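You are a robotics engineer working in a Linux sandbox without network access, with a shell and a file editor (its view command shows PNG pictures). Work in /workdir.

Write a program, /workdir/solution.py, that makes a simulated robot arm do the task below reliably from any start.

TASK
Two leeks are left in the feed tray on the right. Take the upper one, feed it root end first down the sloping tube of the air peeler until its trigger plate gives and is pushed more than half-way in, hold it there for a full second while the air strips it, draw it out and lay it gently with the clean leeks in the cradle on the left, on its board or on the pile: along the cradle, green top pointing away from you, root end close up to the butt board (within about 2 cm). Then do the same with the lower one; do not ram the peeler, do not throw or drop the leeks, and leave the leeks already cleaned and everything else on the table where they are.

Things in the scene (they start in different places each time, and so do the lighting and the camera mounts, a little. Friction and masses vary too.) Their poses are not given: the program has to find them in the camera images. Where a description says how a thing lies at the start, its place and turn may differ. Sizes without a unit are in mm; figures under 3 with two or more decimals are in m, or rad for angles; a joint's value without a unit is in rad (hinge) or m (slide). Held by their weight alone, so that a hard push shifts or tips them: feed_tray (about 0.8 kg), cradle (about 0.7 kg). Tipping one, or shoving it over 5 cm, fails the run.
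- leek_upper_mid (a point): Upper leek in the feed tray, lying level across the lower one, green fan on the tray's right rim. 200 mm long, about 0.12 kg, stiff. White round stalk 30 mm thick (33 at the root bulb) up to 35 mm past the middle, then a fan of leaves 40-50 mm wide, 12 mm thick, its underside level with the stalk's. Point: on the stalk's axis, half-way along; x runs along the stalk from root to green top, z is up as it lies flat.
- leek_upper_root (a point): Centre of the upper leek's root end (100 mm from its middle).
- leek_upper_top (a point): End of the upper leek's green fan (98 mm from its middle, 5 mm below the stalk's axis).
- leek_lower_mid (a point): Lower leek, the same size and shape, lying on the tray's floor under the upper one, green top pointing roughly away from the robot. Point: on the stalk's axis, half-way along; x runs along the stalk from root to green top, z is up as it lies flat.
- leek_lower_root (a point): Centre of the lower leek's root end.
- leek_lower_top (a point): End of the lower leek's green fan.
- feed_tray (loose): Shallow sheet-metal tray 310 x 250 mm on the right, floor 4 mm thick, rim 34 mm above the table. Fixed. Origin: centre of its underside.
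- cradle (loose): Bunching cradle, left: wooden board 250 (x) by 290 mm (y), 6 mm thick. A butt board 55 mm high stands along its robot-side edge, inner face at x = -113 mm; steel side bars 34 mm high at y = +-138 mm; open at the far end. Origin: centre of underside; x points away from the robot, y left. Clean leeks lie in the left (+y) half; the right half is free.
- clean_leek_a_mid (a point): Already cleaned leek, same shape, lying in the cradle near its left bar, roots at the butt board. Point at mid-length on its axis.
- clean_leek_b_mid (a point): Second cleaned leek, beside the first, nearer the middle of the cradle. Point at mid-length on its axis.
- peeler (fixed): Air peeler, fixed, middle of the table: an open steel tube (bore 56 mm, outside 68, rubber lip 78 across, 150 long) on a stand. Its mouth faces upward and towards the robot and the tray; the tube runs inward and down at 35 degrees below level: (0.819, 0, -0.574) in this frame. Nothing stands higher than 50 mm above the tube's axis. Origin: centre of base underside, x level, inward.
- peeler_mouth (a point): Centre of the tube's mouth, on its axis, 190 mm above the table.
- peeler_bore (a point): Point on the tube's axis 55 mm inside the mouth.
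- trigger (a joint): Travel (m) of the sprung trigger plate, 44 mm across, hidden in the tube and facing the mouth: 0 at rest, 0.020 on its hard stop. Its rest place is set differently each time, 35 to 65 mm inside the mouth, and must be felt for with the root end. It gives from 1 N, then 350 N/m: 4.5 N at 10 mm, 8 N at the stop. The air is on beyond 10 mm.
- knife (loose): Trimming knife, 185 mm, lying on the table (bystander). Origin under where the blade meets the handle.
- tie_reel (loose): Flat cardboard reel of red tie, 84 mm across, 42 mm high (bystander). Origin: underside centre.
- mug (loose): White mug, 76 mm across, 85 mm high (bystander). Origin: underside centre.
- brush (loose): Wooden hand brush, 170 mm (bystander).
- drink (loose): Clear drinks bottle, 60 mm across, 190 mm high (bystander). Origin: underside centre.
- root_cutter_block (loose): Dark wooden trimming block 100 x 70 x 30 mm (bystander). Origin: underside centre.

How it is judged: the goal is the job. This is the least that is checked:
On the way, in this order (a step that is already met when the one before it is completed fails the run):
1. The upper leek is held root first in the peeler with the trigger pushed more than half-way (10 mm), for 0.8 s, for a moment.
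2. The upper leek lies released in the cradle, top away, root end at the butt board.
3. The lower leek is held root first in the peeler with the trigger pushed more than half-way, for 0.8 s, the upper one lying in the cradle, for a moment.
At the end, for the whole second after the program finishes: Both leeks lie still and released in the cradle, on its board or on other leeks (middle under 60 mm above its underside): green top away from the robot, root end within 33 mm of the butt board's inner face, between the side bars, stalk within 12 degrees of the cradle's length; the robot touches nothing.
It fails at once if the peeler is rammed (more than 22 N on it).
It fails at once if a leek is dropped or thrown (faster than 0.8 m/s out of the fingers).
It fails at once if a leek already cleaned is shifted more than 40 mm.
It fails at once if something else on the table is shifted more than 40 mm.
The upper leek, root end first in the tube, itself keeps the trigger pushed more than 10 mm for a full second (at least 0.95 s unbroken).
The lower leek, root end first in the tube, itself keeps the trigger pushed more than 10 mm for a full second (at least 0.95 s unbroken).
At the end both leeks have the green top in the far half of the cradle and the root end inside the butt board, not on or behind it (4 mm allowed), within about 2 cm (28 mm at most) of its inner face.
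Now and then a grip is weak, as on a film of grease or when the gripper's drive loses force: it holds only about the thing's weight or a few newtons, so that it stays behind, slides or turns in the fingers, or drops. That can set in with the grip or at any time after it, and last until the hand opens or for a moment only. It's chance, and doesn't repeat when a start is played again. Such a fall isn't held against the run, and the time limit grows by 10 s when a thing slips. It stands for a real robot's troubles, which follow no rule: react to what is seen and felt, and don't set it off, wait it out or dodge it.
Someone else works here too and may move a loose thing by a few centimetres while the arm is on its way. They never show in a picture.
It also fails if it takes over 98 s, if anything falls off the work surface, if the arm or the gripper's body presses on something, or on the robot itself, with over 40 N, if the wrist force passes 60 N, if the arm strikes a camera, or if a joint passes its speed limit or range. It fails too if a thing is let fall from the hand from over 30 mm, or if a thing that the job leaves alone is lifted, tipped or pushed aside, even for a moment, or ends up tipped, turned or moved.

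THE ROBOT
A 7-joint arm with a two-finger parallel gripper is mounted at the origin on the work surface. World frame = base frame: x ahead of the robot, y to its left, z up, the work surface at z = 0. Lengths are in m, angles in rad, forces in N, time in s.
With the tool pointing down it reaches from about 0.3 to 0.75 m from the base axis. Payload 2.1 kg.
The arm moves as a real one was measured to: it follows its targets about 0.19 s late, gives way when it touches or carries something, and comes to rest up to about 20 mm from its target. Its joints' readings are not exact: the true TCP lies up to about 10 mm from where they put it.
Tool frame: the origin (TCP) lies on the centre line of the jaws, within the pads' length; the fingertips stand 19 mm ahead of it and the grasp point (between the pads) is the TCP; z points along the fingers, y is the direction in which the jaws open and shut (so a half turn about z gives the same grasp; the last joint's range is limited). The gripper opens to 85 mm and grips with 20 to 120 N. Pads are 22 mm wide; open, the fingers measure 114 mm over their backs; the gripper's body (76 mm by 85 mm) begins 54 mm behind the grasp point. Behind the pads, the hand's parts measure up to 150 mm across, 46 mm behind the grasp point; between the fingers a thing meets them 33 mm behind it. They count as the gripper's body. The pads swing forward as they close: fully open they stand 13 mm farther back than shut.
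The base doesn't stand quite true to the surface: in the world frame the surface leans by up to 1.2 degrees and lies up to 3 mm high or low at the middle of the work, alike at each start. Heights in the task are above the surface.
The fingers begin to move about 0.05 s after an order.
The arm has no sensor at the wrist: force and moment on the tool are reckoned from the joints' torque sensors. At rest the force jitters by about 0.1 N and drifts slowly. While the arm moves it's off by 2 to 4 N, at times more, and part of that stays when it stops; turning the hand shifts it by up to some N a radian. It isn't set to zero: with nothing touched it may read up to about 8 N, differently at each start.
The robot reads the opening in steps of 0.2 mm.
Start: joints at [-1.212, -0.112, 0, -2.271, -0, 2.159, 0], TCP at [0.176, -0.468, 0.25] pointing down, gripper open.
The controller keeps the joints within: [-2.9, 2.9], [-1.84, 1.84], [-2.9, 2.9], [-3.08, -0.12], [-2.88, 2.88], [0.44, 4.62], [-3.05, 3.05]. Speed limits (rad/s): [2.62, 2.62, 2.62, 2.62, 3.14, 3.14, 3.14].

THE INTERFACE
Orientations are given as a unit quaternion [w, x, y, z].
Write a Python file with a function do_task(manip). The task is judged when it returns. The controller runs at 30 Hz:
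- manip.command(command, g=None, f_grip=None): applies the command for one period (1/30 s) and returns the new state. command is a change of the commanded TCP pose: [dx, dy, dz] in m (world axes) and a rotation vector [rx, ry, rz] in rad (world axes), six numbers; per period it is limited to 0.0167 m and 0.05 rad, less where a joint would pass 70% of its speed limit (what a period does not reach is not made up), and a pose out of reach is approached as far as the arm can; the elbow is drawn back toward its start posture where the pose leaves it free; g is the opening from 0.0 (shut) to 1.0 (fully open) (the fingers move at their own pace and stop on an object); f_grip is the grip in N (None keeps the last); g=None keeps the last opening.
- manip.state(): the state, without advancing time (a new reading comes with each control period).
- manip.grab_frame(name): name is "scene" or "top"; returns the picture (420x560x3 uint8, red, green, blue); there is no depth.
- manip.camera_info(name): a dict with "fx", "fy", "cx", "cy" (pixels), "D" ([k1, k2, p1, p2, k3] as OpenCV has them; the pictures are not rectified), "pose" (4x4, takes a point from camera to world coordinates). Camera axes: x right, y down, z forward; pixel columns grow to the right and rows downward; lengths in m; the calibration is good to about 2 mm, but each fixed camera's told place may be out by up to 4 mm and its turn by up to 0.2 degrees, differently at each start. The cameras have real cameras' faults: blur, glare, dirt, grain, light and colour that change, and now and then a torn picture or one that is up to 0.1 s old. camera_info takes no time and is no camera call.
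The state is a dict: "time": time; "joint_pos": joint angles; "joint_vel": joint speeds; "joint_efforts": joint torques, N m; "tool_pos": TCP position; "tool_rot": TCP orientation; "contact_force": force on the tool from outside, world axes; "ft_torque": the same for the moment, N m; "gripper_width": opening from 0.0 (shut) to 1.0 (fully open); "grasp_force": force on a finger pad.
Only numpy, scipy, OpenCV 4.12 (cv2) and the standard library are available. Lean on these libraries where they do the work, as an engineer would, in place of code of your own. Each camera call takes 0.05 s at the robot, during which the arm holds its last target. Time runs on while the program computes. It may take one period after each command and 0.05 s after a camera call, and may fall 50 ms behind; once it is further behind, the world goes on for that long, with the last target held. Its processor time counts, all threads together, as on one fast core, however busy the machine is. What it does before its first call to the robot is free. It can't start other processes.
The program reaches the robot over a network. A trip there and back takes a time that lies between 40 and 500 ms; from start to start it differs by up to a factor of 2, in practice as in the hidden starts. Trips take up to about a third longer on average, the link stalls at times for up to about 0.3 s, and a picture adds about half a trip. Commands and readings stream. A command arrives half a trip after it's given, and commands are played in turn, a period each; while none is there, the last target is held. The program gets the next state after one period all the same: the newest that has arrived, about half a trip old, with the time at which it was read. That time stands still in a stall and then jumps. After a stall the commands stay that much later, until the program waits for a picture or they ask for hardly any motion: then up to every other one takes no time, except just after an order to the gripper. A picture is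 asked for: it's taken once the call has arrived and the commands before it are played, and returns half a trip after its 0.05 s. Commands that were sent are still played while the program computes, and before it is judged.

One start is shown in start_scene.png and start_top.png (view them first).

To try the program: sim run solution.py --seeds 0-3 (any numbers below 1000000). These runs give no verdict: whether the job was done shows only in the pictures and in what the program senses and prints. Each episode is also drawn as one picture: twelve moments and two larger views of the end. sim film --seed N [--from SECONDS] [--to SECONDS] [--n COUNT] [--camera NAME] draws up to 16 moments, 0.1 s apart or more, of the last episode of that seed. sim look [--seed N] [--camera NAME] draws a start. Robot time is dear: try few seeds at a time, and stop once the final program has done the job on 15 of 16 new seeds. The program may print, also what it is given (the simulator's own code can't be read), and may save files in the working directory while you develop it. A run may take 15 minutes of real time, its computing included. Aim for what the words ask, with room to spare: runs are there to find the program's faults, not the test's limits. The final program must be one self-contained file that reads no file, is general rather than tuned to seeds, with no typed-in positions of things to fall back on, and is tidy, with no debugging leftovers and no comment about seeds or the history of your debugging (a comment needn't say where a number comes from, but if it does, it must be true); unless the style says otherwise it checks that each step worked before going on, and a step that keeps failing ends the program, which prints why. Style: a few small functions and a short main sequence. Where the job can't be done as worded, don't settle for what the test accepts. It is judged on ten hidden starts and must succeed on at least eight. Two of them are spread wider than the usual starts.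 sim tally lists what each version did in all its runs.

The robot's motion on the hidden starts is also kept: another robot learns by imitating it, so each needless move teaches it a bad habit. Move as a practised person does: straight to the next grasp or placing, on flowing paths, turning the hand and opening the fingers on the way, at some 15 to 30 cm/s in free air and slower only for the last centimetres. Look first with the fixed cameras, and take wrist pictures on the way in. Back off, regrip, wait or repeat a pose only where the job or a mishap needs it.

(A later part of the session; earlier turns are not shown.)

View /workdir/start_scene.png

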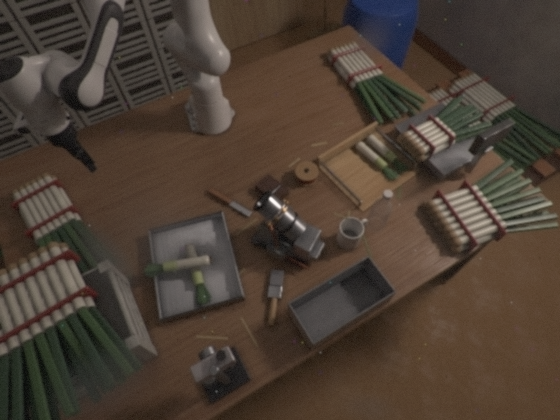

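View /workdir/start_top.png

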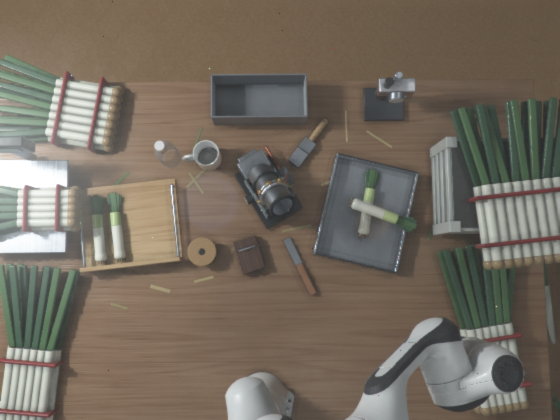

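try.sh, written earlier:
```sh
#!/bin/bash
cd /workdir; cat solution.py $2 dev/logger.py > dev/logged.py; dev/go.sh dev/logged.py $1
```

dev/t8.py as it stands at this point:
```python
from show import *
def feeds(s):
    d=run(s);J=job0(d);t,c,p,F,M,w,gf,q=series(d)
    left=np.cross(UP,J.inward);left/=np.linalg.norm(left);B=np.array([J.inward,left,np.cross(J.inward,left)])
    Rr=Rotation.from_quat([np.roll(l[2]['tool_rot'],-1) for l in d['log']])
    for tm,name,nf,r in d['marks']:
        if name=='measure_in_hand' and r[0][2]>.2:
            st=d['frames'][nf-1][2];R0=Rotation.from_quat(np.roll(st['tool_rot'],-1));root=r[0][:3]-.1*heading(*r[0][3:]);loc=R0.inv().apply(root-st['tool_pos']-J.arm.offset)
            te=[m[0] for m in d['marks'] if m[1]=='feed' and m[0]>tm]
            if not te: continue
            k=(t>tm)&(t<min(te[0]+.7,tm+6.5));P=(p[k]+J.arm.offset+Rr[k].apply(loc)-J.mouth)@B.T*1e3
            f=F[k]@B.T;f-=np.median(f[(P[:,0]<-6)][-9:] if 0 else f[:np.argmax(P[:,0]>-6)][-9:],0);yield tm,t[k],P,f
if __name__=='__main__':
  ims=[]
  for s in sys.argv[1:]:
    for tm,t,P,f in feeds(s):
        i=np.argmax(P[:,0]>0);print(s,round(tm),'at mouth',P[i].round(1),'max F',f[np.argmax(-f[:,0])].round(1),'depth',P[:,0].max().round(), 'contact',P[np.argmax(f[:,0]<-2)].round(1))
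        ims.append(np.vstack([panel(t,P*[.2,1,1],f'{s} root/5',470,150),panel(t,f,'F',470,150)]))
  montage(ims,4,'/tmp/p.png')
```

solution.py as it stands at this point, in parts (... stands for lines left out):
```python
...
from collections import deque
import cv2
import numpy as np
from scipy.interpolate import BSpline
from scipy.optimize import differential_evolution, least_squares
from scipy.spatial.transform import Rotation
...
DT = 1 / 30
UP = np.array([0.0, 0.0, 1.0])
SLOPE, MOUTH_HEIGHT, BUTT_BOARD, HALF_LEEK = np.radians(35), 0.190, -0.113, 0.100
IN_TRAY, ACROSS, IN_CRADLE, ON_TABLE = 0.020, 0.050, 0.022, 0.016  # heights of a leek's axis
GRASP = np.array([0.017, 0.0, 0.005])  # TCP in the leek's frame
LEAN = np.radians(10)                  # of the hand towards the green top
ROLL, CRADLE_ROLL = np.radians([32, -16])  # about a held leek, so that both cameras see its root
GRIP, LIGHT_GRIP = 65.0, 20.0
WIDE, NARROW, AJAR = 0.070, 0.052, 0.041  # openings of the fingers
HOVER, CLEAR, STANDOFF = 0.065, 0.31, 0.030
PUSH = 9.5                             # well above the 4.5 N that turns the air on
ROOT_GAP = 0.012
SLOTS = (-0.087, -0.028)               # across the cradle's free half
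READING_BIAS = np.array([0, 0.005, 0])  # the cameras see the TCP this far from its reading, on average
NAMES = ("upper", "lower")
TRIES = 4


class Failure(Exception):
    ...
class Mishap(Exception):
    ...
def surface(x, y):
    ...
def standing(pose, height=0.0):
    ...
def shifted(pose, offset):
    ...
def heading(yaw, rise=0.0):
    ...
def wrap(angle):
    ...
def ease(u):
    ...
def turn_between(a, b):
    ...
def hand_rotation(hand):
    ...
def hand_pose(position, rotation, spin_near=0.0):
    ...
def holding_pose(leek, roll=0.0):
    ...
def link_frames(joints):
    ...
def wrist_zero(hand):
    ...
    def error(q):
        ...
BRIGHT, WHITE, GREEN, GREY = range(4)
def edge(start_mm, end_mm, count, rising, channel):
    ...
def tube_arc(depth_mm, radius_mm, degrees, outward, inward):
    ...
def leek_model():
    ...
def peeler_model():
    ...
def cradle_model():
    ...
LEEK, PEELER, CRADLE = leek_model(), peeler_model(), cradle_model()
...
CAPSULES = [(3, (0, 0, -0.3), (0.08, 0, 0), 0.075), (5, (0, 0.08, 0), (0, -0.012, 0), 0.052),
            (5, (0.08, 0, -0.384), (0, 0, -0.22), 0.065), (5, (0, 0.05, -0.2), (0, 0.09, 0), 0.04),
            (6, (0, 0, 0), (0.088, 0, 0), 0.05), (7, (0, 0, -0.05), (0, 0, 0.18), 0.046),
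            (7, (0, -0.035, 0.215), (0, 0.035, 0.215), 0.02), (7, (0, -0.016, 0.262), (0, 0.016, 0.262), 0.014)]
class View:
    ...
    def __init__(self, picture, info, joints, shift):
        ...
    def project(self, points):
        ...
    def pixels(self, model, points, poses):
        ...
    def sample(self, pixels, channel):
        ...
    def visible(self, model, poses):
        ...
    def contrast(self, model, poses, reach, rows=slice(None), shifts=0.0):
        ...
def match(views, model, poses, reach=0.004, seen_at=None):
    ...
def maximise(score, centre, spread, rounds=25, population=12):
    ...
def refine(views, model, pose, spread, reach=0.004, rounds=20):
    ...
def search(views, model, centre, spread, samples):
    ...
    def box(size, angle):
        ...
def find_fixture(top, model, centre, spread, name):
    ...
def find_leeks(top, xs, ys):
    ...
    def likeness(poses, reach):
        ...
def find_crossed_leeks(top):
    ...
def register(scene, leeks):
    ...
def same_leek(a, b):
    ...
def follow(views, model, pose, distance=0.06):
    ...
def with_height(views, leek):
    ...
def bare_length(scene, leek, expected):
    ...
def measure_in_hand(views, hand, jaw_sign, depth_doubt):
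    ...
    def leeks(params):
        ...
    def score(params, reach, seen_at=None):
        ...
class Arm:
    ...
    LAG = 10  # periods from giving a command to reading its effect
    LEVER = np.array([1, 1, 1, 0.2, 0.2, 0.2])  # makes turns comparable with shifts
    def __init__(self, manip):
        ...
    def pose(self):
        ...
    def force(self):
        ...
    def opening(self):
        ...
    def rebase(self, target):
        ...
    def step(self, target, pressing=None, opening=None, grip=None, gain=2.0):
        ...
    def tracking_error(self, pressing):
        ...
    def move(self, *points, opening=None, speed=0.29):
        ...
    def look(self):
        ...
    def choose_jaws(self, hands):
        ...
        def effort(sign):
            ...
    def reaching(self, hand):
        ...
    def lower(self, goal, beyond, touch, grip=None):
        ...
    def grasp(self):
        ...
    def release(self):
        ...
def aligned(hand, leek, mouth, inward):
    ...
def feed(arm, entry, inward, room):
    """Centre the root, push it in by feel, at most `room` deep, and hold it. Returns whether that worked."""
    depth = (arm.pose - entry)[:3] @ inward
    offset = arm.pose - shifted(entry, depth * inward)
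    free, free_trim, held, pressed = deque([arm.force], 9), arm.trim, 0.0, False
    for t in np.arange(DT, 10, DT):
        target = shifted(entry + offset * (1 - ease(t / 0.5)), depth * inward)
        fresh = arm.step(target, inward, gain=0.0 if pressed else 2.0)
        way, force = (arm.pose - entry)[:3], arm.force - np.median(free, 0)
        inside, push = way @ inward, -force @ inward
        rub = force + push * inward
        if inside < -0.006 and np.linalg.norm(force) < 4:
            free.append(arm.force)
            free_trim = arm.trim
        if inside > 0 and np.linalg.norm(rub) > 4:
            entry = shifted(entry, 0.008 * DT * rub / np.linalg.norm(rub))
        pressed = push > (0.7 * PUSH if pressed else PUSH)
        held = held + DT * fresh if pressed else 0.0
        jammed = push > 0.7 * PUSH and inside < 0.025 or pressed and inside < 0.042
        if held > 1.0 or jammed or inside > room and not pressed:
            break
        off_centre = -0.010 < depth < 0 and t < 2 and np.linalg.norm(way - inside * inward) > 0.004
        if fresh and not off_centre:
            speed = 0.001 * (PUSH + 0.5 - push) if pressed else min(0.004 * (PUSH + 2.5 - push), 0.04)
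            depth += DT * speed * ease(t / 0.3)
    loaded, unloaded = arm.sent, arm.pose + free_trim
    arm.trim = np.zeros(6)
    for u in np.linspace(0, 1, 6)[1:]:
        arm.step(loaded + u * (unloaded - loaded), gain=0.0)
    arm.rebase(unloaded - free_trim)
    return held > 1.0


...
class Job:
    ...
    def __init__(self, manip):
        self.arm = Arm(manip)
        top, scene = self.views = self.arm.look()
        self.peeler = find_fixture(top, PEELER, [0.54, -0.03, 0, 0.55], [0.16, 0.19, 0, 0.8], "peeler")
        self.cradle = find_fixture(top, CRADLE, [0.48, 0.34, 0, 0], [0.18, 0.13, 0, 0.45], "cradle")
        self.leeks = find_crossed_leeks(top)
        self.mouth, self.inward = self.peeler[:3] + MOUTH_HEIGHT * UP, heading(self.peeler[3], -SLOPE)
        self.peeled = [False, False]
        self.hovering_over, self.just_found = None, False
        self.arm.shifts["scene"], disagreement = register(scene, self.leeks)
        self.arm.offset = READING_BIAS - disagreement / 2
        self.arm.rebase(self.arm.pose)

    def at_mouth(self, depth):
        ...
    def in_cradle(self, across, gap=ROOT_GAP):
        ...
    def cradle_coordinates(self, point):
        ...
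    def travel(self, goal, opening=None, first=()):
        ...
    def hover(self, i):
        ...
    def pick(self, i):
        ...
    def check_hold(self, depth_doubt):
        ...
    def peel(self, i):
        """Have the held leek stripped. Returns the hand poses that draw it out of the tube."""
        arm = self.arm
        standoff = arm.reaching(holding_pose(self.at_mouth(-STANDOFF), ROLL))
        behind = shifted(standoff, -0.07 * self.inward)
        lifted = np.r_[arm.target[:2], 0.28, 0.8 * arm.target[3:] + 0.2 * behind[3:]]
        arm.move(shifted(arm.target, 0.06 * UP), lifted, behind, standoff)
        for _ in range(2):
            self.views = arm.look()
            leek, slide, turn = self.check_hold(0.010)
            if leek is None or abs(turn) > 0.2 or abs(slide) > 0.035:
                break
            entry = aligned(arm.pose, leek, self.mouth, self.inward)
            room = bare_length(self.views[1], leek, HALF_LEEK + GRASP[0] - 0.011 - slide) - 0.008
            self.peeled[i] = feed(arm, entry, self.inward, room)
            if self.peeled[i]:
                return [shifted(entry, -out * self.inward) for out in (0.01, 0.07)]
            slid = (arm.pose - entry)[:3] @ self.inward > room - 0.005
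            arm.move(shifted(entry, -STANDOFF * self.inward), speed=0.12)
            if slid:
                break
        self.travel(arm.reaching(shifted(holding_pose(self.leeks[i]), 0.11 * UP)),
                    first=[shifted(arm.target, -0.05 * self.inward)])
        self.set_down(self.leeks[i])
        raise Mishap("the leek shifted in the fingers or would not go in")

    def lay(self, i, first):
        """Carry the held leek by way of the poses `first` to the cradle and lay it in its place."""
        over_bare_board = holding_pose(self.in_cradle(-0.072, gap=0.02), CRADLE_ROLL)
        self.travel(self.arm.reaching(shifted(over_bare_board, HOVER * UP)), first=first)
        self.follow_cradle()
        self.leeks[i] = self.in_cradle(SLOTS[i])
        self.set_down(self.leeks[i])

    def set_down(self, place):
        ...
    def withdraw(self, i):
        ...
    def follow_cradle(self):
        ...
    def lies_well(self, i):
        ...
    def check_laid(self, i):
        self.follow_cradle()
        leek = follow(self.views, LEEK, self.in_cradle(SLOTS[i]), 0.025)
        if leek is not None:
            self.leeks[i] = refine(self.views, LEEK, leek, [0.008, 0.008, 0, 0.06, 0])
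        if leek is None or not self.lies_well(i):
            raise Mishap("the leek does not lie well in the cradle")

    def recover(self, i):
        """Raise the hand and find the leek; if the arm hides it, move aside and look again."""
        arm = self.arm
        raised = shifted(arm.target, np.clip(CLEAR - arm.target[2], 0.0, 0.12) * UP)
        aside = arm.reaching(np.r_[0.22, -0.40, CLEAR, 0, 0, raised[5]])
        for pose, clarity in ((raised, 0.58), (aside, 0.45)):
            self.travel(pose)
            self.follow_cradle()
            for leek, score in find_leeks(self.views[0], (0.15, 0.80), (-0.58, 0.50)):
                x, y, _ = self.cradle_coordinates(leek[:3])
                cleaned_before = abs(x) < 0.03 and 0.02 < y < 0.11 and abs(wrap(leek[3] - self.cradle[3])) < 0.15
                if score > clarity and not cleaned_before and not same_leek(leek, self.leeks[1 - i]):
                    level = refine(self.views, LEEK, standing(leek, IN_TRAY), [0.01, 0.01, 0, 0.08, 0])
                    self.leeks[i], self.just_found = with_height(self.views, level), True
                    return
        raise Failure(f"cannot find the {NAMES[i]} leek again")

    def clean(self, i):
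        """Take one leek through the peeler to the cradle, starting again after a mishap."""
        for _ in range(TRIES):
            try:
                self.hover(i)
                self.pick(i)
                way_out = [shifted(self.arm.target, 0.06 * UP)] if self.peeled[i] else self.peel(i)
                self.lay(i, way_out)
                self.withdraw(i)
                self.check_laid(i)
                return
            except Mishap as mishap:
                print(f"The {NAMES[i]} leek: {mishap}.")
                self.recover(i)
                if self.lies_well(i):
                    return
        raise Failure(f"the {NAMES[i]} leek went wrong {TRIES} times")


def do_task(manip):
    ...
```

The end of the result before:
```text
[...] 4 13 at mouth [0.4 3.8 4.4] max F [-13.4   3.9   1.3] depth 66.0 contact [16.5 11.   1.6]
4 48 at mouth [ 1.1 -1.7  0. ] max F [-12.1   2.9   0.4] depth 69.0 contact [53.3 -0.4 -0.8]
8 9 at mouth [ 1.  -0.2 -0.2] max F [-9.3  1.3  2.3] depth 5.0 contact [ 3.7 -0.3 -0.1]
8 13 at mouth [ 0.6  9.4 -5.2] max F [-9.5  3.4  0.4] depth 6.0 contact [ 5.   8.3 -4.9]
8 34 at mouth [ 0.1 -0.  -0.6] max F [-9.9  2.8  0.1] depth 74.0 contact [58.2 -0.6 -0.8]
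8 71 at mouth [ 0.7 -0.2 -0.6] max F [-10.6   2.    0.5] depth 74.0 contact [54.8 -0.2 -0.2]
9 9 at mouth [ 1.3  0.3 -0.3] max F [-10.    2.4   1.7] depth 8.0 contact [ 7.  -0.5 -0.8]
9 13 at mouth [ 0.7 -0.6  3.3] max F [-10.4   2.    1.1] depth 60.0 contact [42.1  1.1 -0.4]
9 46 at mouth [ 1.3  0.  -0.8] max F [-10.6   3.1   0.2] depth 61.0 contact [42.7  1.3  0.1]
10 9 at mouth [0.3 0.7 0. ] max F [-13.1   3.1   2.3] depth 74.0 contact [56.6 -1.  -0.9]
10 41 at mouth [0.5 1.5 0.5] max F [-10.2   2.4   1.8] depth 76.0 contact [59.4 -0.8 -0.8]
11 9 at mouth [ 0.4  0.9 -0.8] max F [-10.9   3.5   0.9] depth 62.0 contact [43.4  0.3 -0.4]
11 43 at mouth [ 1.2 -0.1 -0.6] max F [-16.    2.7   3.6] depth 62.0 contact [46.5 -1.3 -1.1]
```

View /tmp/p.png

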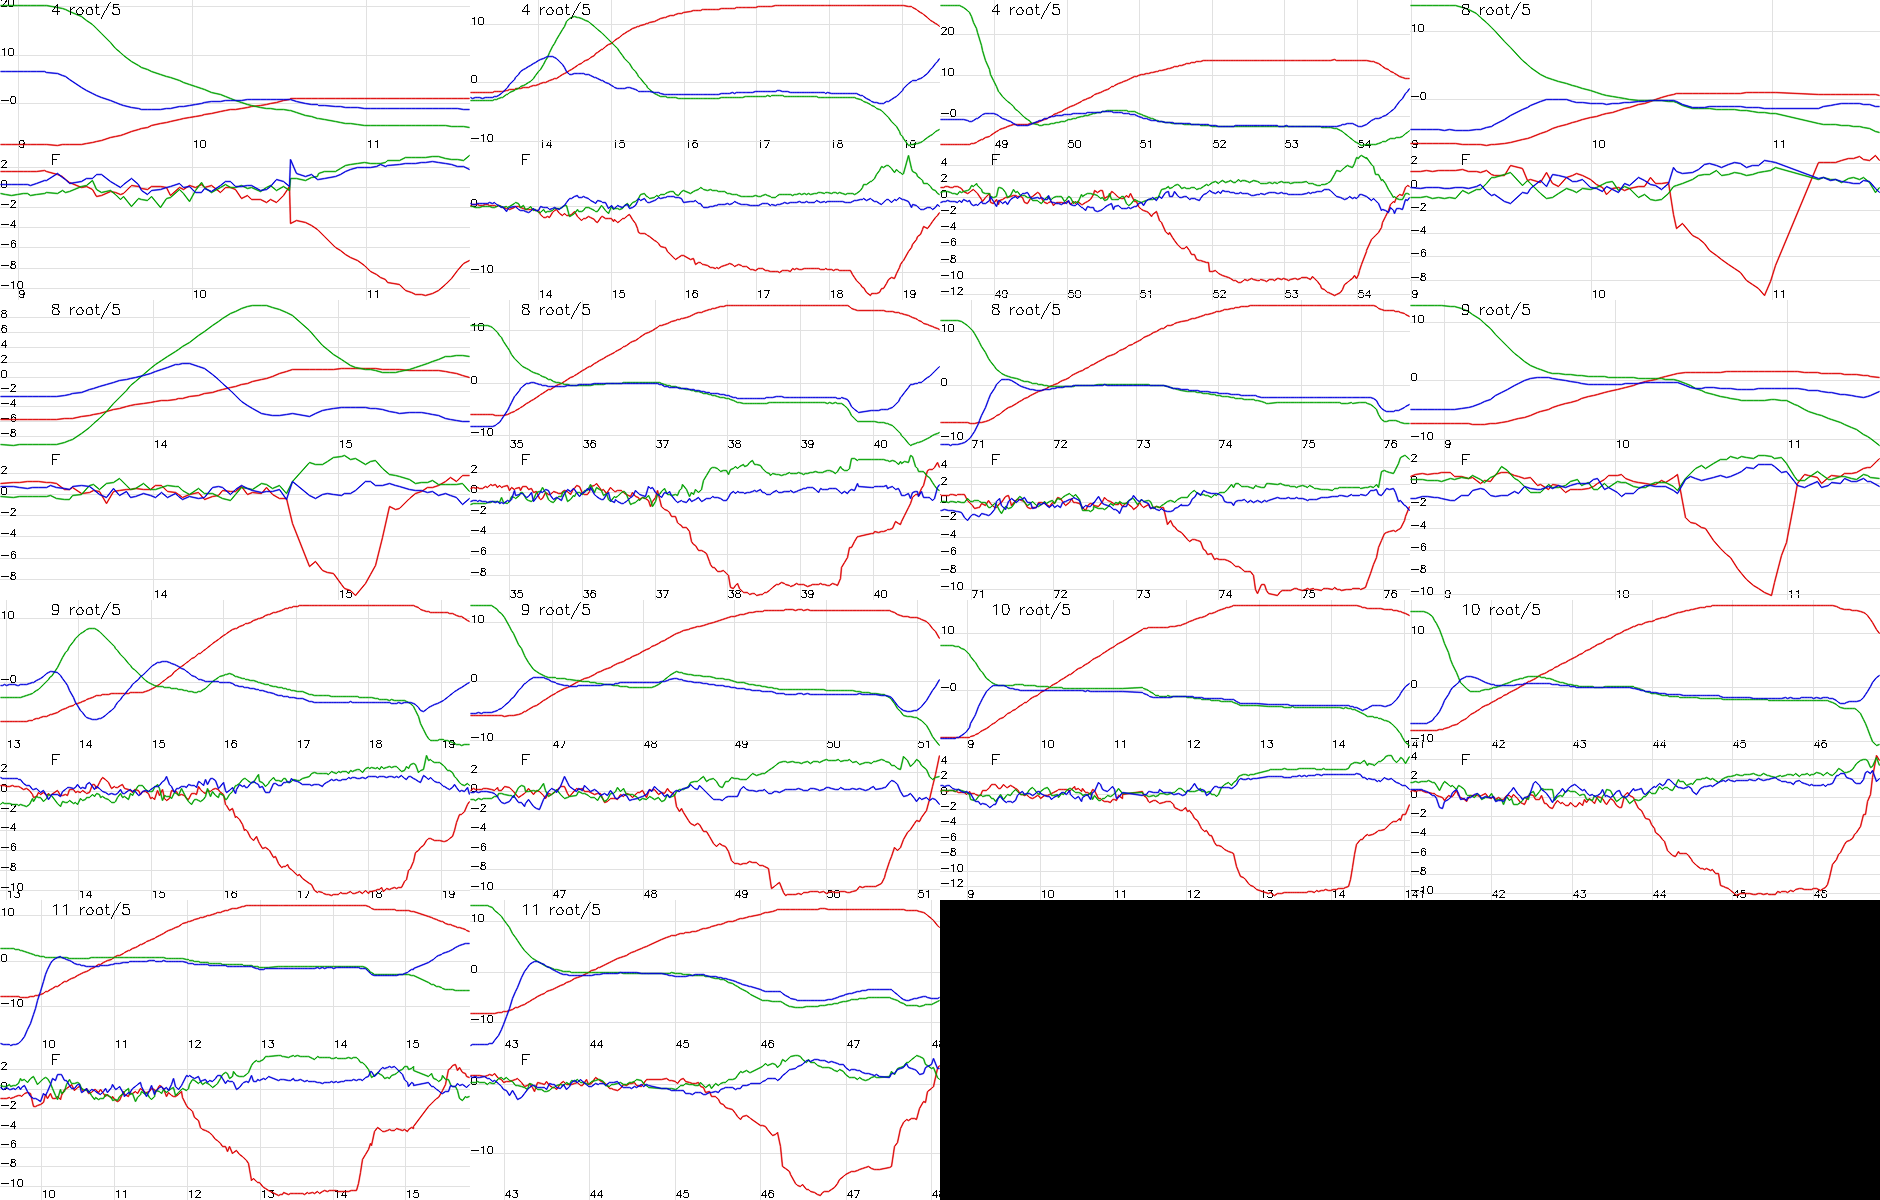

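```bash
cd /workdir/dev; sed -i 's/min(te\[0\]+.7,tm+6.5)/min(te[0]+.7,tm+SPAN)/; s/^def feeds(s):/def feeds(s,SPAN=6.5):/' t8.py; python3 - <<'E'
from t8 import *
ims=[]
for s,n in ((8,2),(11,0),(10,0)):
    tm,t,P,f=list(feeds(s,25))[n];ims+=[panel(t,P*[.2,1,1],f'{s}',1800,220),panel(t,f.clip(-6,6),'F',1800,220)]
montage(ims,1,'/tmp/p.png')
tm,t,P,f=list(feeds(11))[1];d=run(11);T,c,*_=series(d)
for i in np.where((t>45.6)&(t<46.8))[0]: j=np.where(T==t[i])[0][0];print(round(t[i],2),P[i].round(1),f[i].round(1),(d['log'][j][0][:3]*1e3).round(2))
E
```

View /tmp/p.png

```text
45.62 [49.3 -2.  -1.5] [-3.4  0.7 -0.5] [ 0.83  0.45 -0.7 ]
45.67 [50.3 -2.3 -1.7] [-3.5  0.7 -0.4] [ 0.81  0.45 -0.69]
45.7 [51.  -2.6 -1.9] [-4.2  0.9 -0.7] [ 0.8   0.45 -0.68]
45.72 [51.5 -2.8 -2. ] [-4.7  1.3 -0.6] [ 0.72  0.43 -0.63]
45.77 [52.4 -3.2 -2.2] [-5.   1.9 -0.6] [ 0.68  0.41 -0.59]
45.79 [53.  -3.5 -2.4] [-4.7  1.8 -0.1] [ 0.64  0.41 -0.57]
45.83 [53.9 -3.9 -2.6] [-4.5  2.  -0.2] [ 0.67  0.44 -0.6 ]
45.87 [54.6 -4.2 -2.8] [-4.8  1.7  0. ] [ 0.67  0.46 -0.6 ]
45.88 [54.9 -4.4 -2.9] [-4.9  1.7  0.2] [ 0.64  0.46 -0.59]
45.88 [54.9 -4.4 -2.9] [-4.9  1.7  0.2] [ 0.64  0.46 -0.59]
45.88 [54.9 -4.4 -2.9] [-4.9  1.7  0.2] [ 0.64  0.46 -0.59]
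45.99 [57.  -5.4 -3.5] [-5.9  2.5  0.2] [0. 0. 0.]
46.02 [57.5 -5.5 -3.6] [-5.9  2.6  0.5] [ 0.51  0.46 -0.49]
46.06 [58.4 -5.6 -3.8] [-6.1  3.   0.6] [ 0.5   0.47 -0.49]
46.08 [58.9 -5.7 -3.8] [-6.5  2.8  0.9] [ 0.49  0.47 -0.48]
46.13 [60.  -5.7 -3.8] [-7.4  3.1  1. ] [ 0.44  0.45 -0.44]
46.17 [60.7 -5.7 -3.8] [-7.2  3.   0.9] [ 0.35  0.41 -0.38]
46.2 [61.3 -5.8 -3.9] [-7.   2.5  0.6] [ 0.37  0.42 -0.39]
46.22 [61.7 -5.8 -3.9] [-9.   2.9  0.9] [ 0.39  0.44 -0.41]
46.26 [61.8 -6.1 -4.2] [-11.9   3.6   1.4] [ 0.19  0.35 -0.25]
46.29 [61.8 -6.5 -4.6] [-12.2   3.4   1.6] [-0.16  0.19  0.03]
46.33 [61.8 -6.8 -5.1] [-12.6   4.    2.2] [-0.05 -0.03  0.04]
46.35 [61.9 -6.8 -5.3] [-13.1   4.1   2.3] [-0.1   0.21  0.15]
46.4 [62.  -7.  -5.4] [-14.4   4.3   2.4] [-0.11  0.2   0.17]
46.42 [62.  -7.  -5.5] [-14.7   4.3   2.7] [-0.14  0.19  0.19]
46.47 [62.  -7.  -5.6] [-14.8   4.1   2.7] [-0.14  0.18  0.21]
46.49 [62.  -7.  -5.7] [-14.5   3.7   2.9] [-0.14  0.18  0.21]
46.53 [62.1 -6.9 -5.7] [-15.2   3.3   3.5] [-0.11  0.17  0.22]
46.56 [62.1 -6.8 -5.7] [-15.3   3.7   3.5] [-0.1   0.15  0.26]
46.58 [62.1 -6.8 -5.6] [-15.5   3.3   3.4] [-0.12  0.16  0.25]
46.63 [62.1 -6.8 -5.7] [-15.7   3.3   3.6] [-0.11  0.15  0.26]
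46.66 [62.1 -6.7 -5.7] [-16.    2.8   3.7] [-0.12  0.14  0.27]
46.7 [62.2 -6.7 -5.6] [-16.    2.7   3.6] [-0.11  0.12  0.29]
46.72 [62.2 -6.6 -5.6] [-15.7   2.4   3.6] [-0.11  0.12  0.29]
46.75 [62.1 -6.6 -5.5] [-15.5   2.5   3.5] [-0.09  0.12  0.29]
46.79 [62.1 -6.5 -5.4] [-15.5   2.5   3.3] [-0.09  0.13  0.28]
```

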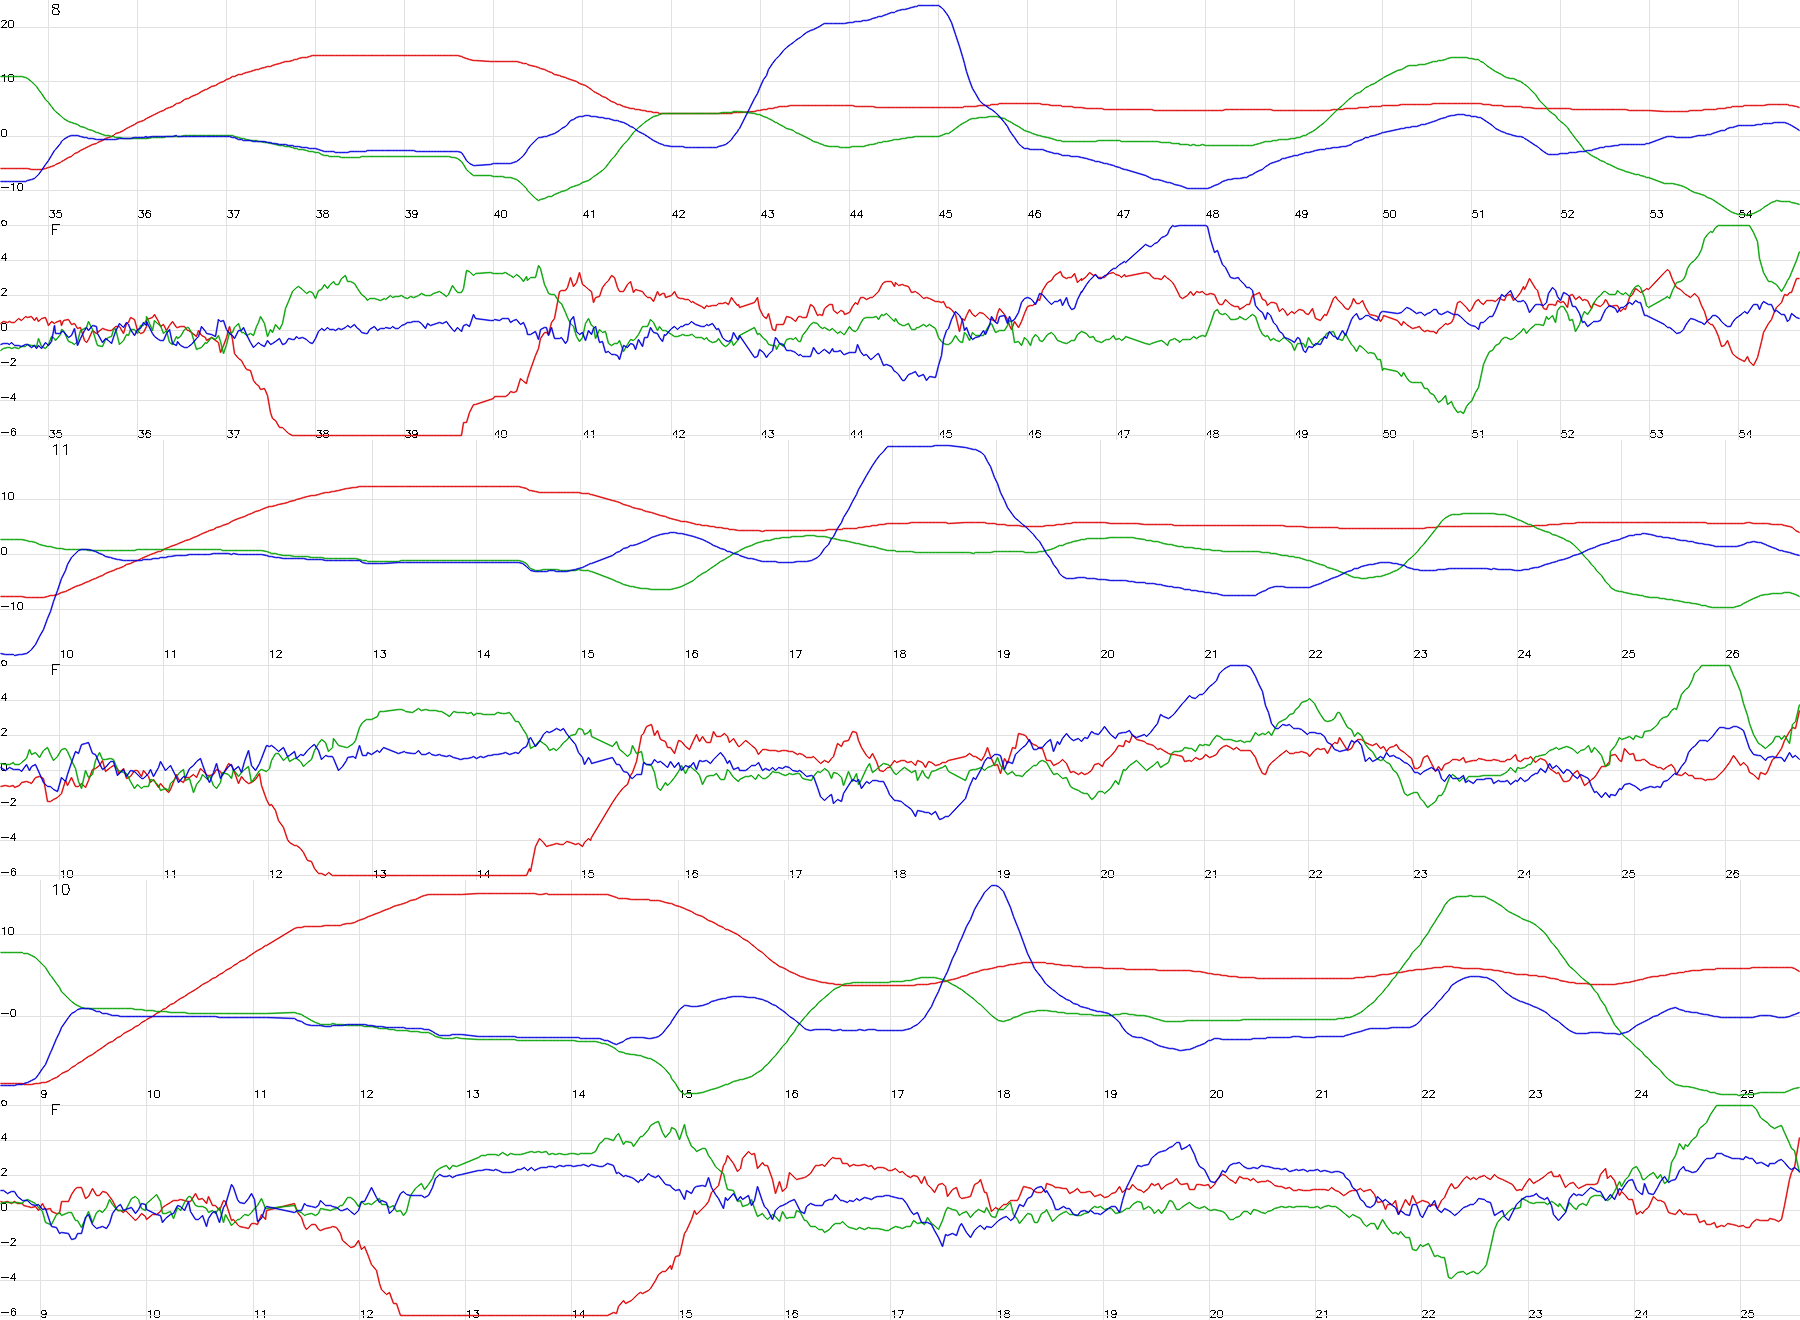

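```bash
cd /workdir; python3 - <<'E'
s=open('solution.py').read()
def rep(a,b):
    global s
    assert s.count(a)==1,a
    s=s.replace(a,b)
rep('''        self.mouth, self.inward = self.peeler[:3] + MOUTH_HEIGHT * UP, heading(self.peeler[3], -SLOPE)
''','''        self.inward, above = heading(self.peeler[3], -SLOPE), heading(self.peeler[3], np.pi / 2 - SLOPE)
        self.mouth = self.peeler[:3] + MOUTH_HEIGHT * UP + AIM_ABOVE * above
''')
rep('NAMES = (','AIM_ABOVE = 0.009  # touching the bore shows its centre this far above where the cameras would put a root\nNAMES = (')
rep("ROOT_GAP = 0.012","ROOT_GAP = 0.011");rep("SLOTS = (-0.087, -0.028)","SLOTS = (-0.086, -0.025)")
rep("self.in_cradle(-0.072, gap=0.02)","self.in_cradle(max(SLOTS[i] - 0.012, -0.075), gap=0.02)")
rep("speed = 0.001 * (PUSH + 0.5 - push) if pressed else min(0.004 * (PUSH + 2.5 - push), 0.04)","speed = 0.0015 * (PUSH + 0.5 - push) if pressed else min(0.0036 * (PUSH + 1.8 - push), 0.04)")
rep("gain=0.0 if pressed else 2.0)","gain=2.0 * np.clip((8 - push) / 4, 0, 1))")
rep("free, free_trim, held, pressed = deque([arm.force], 9), arm.trim, 0.0, False","free, free_trim, push, held, pressed = deque([arm.force], 9), arm.trim, 0.0, 0.0, False")
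rep("if inside > 0 and np.linalg.norm(rub) > 4:","if inside > 0 and not pressed and np.linalg.norm(rub) > 4:")
rep('''            arm.move(shifted(entry, -STANDOFF * self.inward), speed=0.12)
            if slid:
                break
''','''            arm.move(shifted(entry, -2 * STANDOFF * self.inward), speed=0.15)
            if slid:
                break
            arm.move(shifted(entry, -STANDOFF * self.inward))
''')
a=s.index("    def recover(self");b=s.index("    def clean(self")
s=s[:a]+'''    def is_other_leek(self, leek, i):
        x, y, _ = self.cradle_coordinates(leek[:3])
        cleaned_before = abs(x) < 0.03 and 0.015 < y < 0.11 and abs(wrap(leek[3] - self.cradle[3])) < 0.15
        return cleaned_before or same_leek(leek, self.leeks[1 - i])

    def candidates(self, i, clarity):
        """Places where a lost leek may be: where it last lay, in the tube, anywhere on the table."""
        yield search(self.views, LEEK, self.leeks[i], [0.04, 0.04, 0, 0.3, 0], 2000)
        yield refine(self.views, LEEK, self.at_mouth(0.05) + [0, 0, -0.02, 0, -0.2], [0.03, 0.03, 0.03, 0.3, 0.3], 0.007, 50)
        for leek, score in find_leeks(self.views[0], (0.15, 0.80), (-0.58, 0.50)):
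            if score > clarity:
                yield standing(leek, IN_TRAY)

    def recover(self, i):
        """Raise the hand and find the leek; if the arm hides it, move aside and look again."""
        arm = self.arm
        raised = shifted(arm.target, np.clip(CLEAR - arm.target[2], 0.0, 0.09) * UP)
        aside = arm.reaching(np.r_[0.22, -0.40, CLEAR, 0, 0, raised[5]])
        for pose, clarity in ((raised, 0.58), (aside, 0.45)):
            self.travel(pose)
            self.follow_cradle()
            for guess in self.candidates(i, clarity):
                leek = with_height(self.views, guess)
                if match(self.views, LEEK, leek)[0] > 0.36 and not self.is_other_leek(leek, i):
                    self.leeks[i], self.just_found = leek, True
                    return
        raise Failure(f"cannot find the {NAMES[i]} leek again")

'''+s[b:]
open('solution.py','w').write(s)
E
dev/try.sh 12-17 | grep -v -e "lower False" -e "grasp True" -e register; cd dev; python3 t8.py 12 13 14 15 16 17
```

```text
seed 12: ran (46.64 s, 1.55 s of it while the program computed)
  peaks (forces smoothed over 0.04 s; joint_speed as a share of its limit): {'wrist_N': 10.76, 'joint_speed': 0.58}
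  printed:
    8.7 measure_in_hand slide 4 turn -0.8 score 0.50 rooterr [ 3.9 -2.1 -4.3] vis [28, 45] jaw 1 q7 2.31
    8.7 bare_length true slide 3
    14.2 feed True depth 71 room 95 F [-6.9 -2.6  5.1]
    18.3 measure_in_hand slide -1 turn -1.1 score 0.22 rooterr [-1.  -3.7  2.7] vis [20, 31] jaw 1 q7 0.85
    18.8 measure_in_hand slide 0 turn -0.8 score 0.21 rooterr [ 0.1 -3.8  2.2] vis [21, 32] jaw 1 q7 0.84
    21.2 lower True [-2.6 -4.1  0.7  1.3 -2.9 -0.8]
    25.4 follow leek [ 1. -9.  0. 75.  0.] [0.29 0.53]
    25.4 lies_well True gap 12.5 across -8.6 yaw 4.0
    31.2 measure_in_hand slide -2 turn -0.4 score 0.56 rooterr [-1.9  5.  -3.9] vis [25, 42] jaw 1 q7 2.42
    31.2 bare_length true slide -4
    37.1 feed True depth 69 room 102 F [-5.2 -2.1  5. ]
    41.4 measure_in_hand slide -6 turn -0.9 score 0.25 rooterr [ -5.8 -11.7   1.5] vis [22, 34] jaw 1 q7 0.87
    43.5 lower True [-0.5 -1.8  1.2  5.9 -3.9 -0.5]
    45.2 follow leek [  2.   7.   0. -70.   0.] [0.21 0.5 ]
    45.2 lies_well True gap 12.5 across 6.6 yaw -3.9
    Both leeks are peeled and lie in the cradle.
seed 13: ran (47.49 s, 1.45 s of it while the program computed)
  peaks (forces smoothed over 0.04 s; joint_speed as a share of its limit): {'wrist_N': 11.79, 'joint_speed': 0.55}
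  printed:
    4.1 follow leek [0. 0. 0. 0. 0.] [0.3 0.3]
    9.7 measure_in_hand slide 4 turn -1.1 score 0.50 rooterr [ 4.5 -1.1  1.5] vis [25, 45] jaw -1 q7 -0.29
    9.7 bare_length true slide 1
    15.4 feed True depth 63 room 97 F [-4.9  2.4  5.7]
    19.6 measure_in_hand slide -5 turn -1.9 score 0.24 rooterr [-5.2  4.   3.9] vis [24, 32] jaw -1 q7 -2.43
    21.8 lower True [-4.  -0.9  1.1  4.8 -2.2  0.8]
    26.6 follow leek [-2. -7.  0. -4.  0.] [0.38 0.5 ]
    26.6 lies_well True gap 9.5 across -6.5 yaw -0.3
    32.8 measure_in_hand slide 2 turn -1.6 score 0.50 rooterr [ 1.6 -0.2 -1. ] vis [23, 46] jaw 1 q7 2.88
    32.8 bare_length true slide -2
    37.9 feed True depth 62 room 100 F [-8.   6.1  2.6]
    42.1 measure_in_hand slide -9 turn -1.9 score 0.28 rooterr [-9.3  3.   4.2] vis [23, 33] jaw 1 q7 0.75
    44.2 lower True [-2.3 -1.   1.2  8.1 -2.5  0.4]
    46.1 follow leek [ -1.  -7.   0. -75.   0.] [0.43 0.5 ]
    46.1 lies_well True gap 10.8 across -6.8 yaw -4.5
    Both leeks are peeled and lie in the cradle.
seed 14: ran (46.81 s, 1.56 s of it while the program computed)
  peaks (forces smoothed over 0.04 s; joint_speed as a share of its limit): {'wrist_N': 11.21, 'joint_speed': 0.59}
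  printed:
    8.4 measure_in_hand slide 7 turn -2.8 score 0.57 rooterr [ 7.1 -3.9  5.2] vis [28, 41] jaw 1 q7 2.46
    8.4 bare_length true slide 4
    13.8 feed True depth 74 room 94 F [-7.2 -2.6  6.1]
    18.3 measure_in_hand slide -8 turn -1.2 score 0.37 rooterr [-7.8  0.6  3.5] vis [22, 31] jaw 1 q7 0.85
    20.5 lower True [-3.4 -1.4  1.   6.6 -1.6  0.1]
    25.4 follow leek [ 0. -5.  0. 24.  0.] [0.45 0.53]
    25.4 lies_well True gap 12.2 across -5.0 yaw 1.3
    31.6 measure_in_hand slide 3 turn -2.2 score 0.54 rooterr [ 3.5 -0.2  5.5] vis [24, 42] jaw 1 q7 2.53
    31.6 bare_length true slide -1
    36.8 feed True depth 72 room 99 F [-6.7 -3.6  4.8]
    41.2 measure_in_hand slide -12 turn -3.5 score 0.36 rooterr [-11.3  -0.2   8.1] vis [22, 32] jaw 1 q7 0.89
    43.4 lower True [-1.1 -0.2  1.9 10.3 -4.1  0.5]
    45.5 lies_well True gap 11.3 across -1.6 yaw -2.4
    Both leeks are peeled and lie in the cradle.
seed 15: ran (50.43 s, 1.63 s of it while the program computed)
  peaks (forces smoothed over 0.04 s; joint_speed as a share of its limit): {'wrist_N': 14.55, 'joint_speed': 0.55}
  printed:
    9.9 measure_in_hand slide 3 turn 0.3 score 0.51 rooterr [ 3.1 -3.9 -7.9] vis [27, 43] jaw -1 q7 -0.13
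    9.9 bare_length true slide 0
    14.9 feed True depth 65 room 98 F [-12.6  -2.1   5.5]
    19.1 measure_in_hand slide -7 turn 2.3 score 0.26 rooterr [-7.3 -0.6 -6. ] vis [23, 35] jaw -1 q7 -2.43
    20.8 lower True [-4.1 -2.3  7.5  0.9 -3.7  2.3]
    27.4 lies_well True gap 9.1 across -1.6 yaw -2.9
    34.1 measure_in_hand slide 5 turn -1.3 score 0.53 rooterr [ 5.2 -1.6 -0.9] vis [29, 41] jaw -1 q7 -0.06
    34.1 bare_length true slide 1
    39.7 feed True depth 62 room 97 F [-12.8  -2.    6.2]
    44.1 measure_in_hand slide -8 turn -0.5 score 0.17 rooterr [ -8.2 -12.7   0.6] vis [24, 38] jaw -1 q7 -2.41
    44.8 measure_in_hand slide -5 turn 0.3 score 0.19 rooterr [ -5.2 -11.3  -1.1] vis [23, 39] jaw -1 q7 -2.41
    47.2 lower True [-4.  -3.6  1.1  3.  -2.9  0.3]
    49.0 follow leek [ -8.  -6.   0. -58.   0.] [0.36 0.48]
    49.0 lies_well True gap 2.7 across -4.9 yaw -3.4
    Both leeks are peeled and lie in the cradle.
seed 16: ran (49.73 s, 1.52 s of it while the program computed)
  peaks (forces smoothed over 0.04 s; joint_speed as a share of its limit): {'wrist_N': 10.76, 'joint_speed': 0.61}
  printed:
    8.6 measure_in_hand slide 3 turn -1.2 score 0.49 rooterr [ 2.7 -4.2  0.3] vis [27, 43] jaw 1 q7 2.70
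    8.6 bare_length true slide 2
    14.1 feed True depth 77 room 96 F [-10.   -2.4   8.5]
    18.7 measure_in_hand slide -7 turn -0.9 score 0.20 rooterr [-6.8 -0.9  3. ] vis [28, 38] jaw 1 q7 0.50
    19.4 measure_in_hand slide -7 turn -0.9 score 0.21 rooterr [-7.2 -2.3  3. ] vis [29, 38] jaw 1 q7 0.50
    21.9 lower True [-3.7 -0.2  1.3  5.  -0.9  1.8]
    26.2 follow leek [-6. -4.  0. 52.  0.] [0.34 0.49]
    26.2 lies_well True gap 4.8 across -3.6 yaw 2.9
    32.1 measure_in_hand slide 3 turn -1.6 score 0.52 rooterr [ 2.7 -1.3 -0.6] vis [27, 43] jaw 1 q7 2.70
    32.1 bare_length true slide 2
    38.1 feed True depth 75 room 96 F [-10.   -2.3   7.3]
    42.7 measure_in_hand slide -8 turn -0.6 score 0.18 rooterr [-7.9 -4.   0.3] vis [30, 38] jaw 1 q7 0.54
    43.4 measure_in_hand slide -8 turn -0.3 score 0.19 rooterr [-8.  -9.2 -0.3] vis [31, 40] jaw 1 q7 0.54
    46.0 lower True [-3.6 -0.3  1.3 14.8 -2.7  5.7]
    48.4 lies_well True gap 3.4 across -4.2 yaw -2.2
    Both leeks are peeled and lie in the cradle.
seed 17: ran (49.77 s, 1.41 s of it while the program computed)
  peaks (forces smoothed over 0.04 s; joint_speed as a share of its limit): {'wrist_N': 10.48, 'joint_speed': 0.56}
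  printed:
    10.3 measure_in_hand slide 6 turn -3.4 score 0.46 rooterr [ 6.5 -4.3  6.3] vis [30, 41] jaw -1 q7 -0.33
    10.3 bare_length true slide 4
    15.8 feed True depth 77 room 94 F [-8.4 -3.6  5.6]
    19.9 measure_in_hand slide -6 turn -1.8 score 0.37 rooterr [-6.4  1.   4.6] vis [22, 30] jaw -1 q7 -2.27
    21.8 lower True [-5.  -2.5  0.7  2.8 -3.8  0.6]
    28.0 lies_well True gap 9.0 across -4.3 yaw 0.2
    34.6 measure_in_hand slide 7 turn -4.9 score 0.46 rooterr [ 7.  -4.4  6.8] vis [31, 40] jaw -1 q7 -0.16
    34.6 bare_length true slide 6
    40.3 feed True depth 75 room 92 F [-7.9 -3.7  5.8]
    44.4 measure_in_hand slide -8 turn -2.6 score 0.38 rooterr [-8.1 -1.5  5.7] vis [20, 31] jaw -1 q7 -2.26
    46.3 lower True [-4.1 -2.9  2.5  4.5 -2.8  0.5]
    48.4 lies_well True gap 9.2 across -3.2 yaw 0.5
    Both leeks are peeled and lie in the cradle.
seed 12 drawn, picture: /workdir/pics/film_43_12.png
seed 13 drawn, picture: /workdir/pics/film_43_13.png
seed 14 drawn, picture: /workdir/pics/film_43_14.png
seed 15 drawn, picture: /workdir/pics/film_43_15.png
seed 16 drawn, picture: /workdir/pics/film_43_16.png
seed 17 drawn, picture: /workdir/pics/film_43_17.png
6 run

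12 9 at mouth [ 0.8  0.5 -0.3] max F [-10.3   3.8   1.1] depth 70.0 contact [52.8  1.  -0.1]
12 31 at mouth [ 0.8 -1.5  3.2] max F [-10.6   2.2   2.5] depth 69.0 contact [50.5  0.3 -0.9]
13 10 at mouth [ 0.1  0.3 -0.6] max F [-9.8  2.   0.1] depth 63.0 contact [45.3 -0.1 -0.2]
13 33 at mouth [ 0.6 -2.8 -1.5] max F [-11.1   2.6  -0.9] depth 62.0 contact [45.2 -0.2 -0.9]
14 8 at mouth [0.6 1.3 0.6] max F [-11.1   2.9   1.5] depth 74.0 contact [60.7 -1.2 -1. ]
14 32 at mouth [0.  0.3 0.9] max F [-11.    1.4   0.9] depth 72.0 contact [55.7 -0.8 -0.8]
15 10 at mouth [ 0.1  0.4 -1.1] max F [-11.1   3.1  -0.5] depth 64.0 contact [49.6 -0.5 -0.9]
15 34 at mouth [ 1.1  1.  -1.5] max F [-15.3   3.5   0.2] depth 62.0 contact [44.2 -0.7 -0.2]
16 9 at mouth [ 1.1 -1.5  0.7] max F [-10.2   2.4   0.5] depth 76.0 contact [61.  -0.3 -1.1]
16 32 at mouth [ 0.3 -0.3 -0.6] max F [-11.5   3.2   0.6] depth 75.0 contact [56.6 -0.3 -0.5]
17 10 at mouth [ 0.2  0.5 -0.1] max F [-10.1   4.2   1.3] depth 77.0 contact [59.  -0.2 -0.5]
17 35 at mouth [ 0.4  2.2 -0.8] max F [-11.2   2.5   1. ] depth 75.0 contact [56.2 -0.9 -1.2]
```

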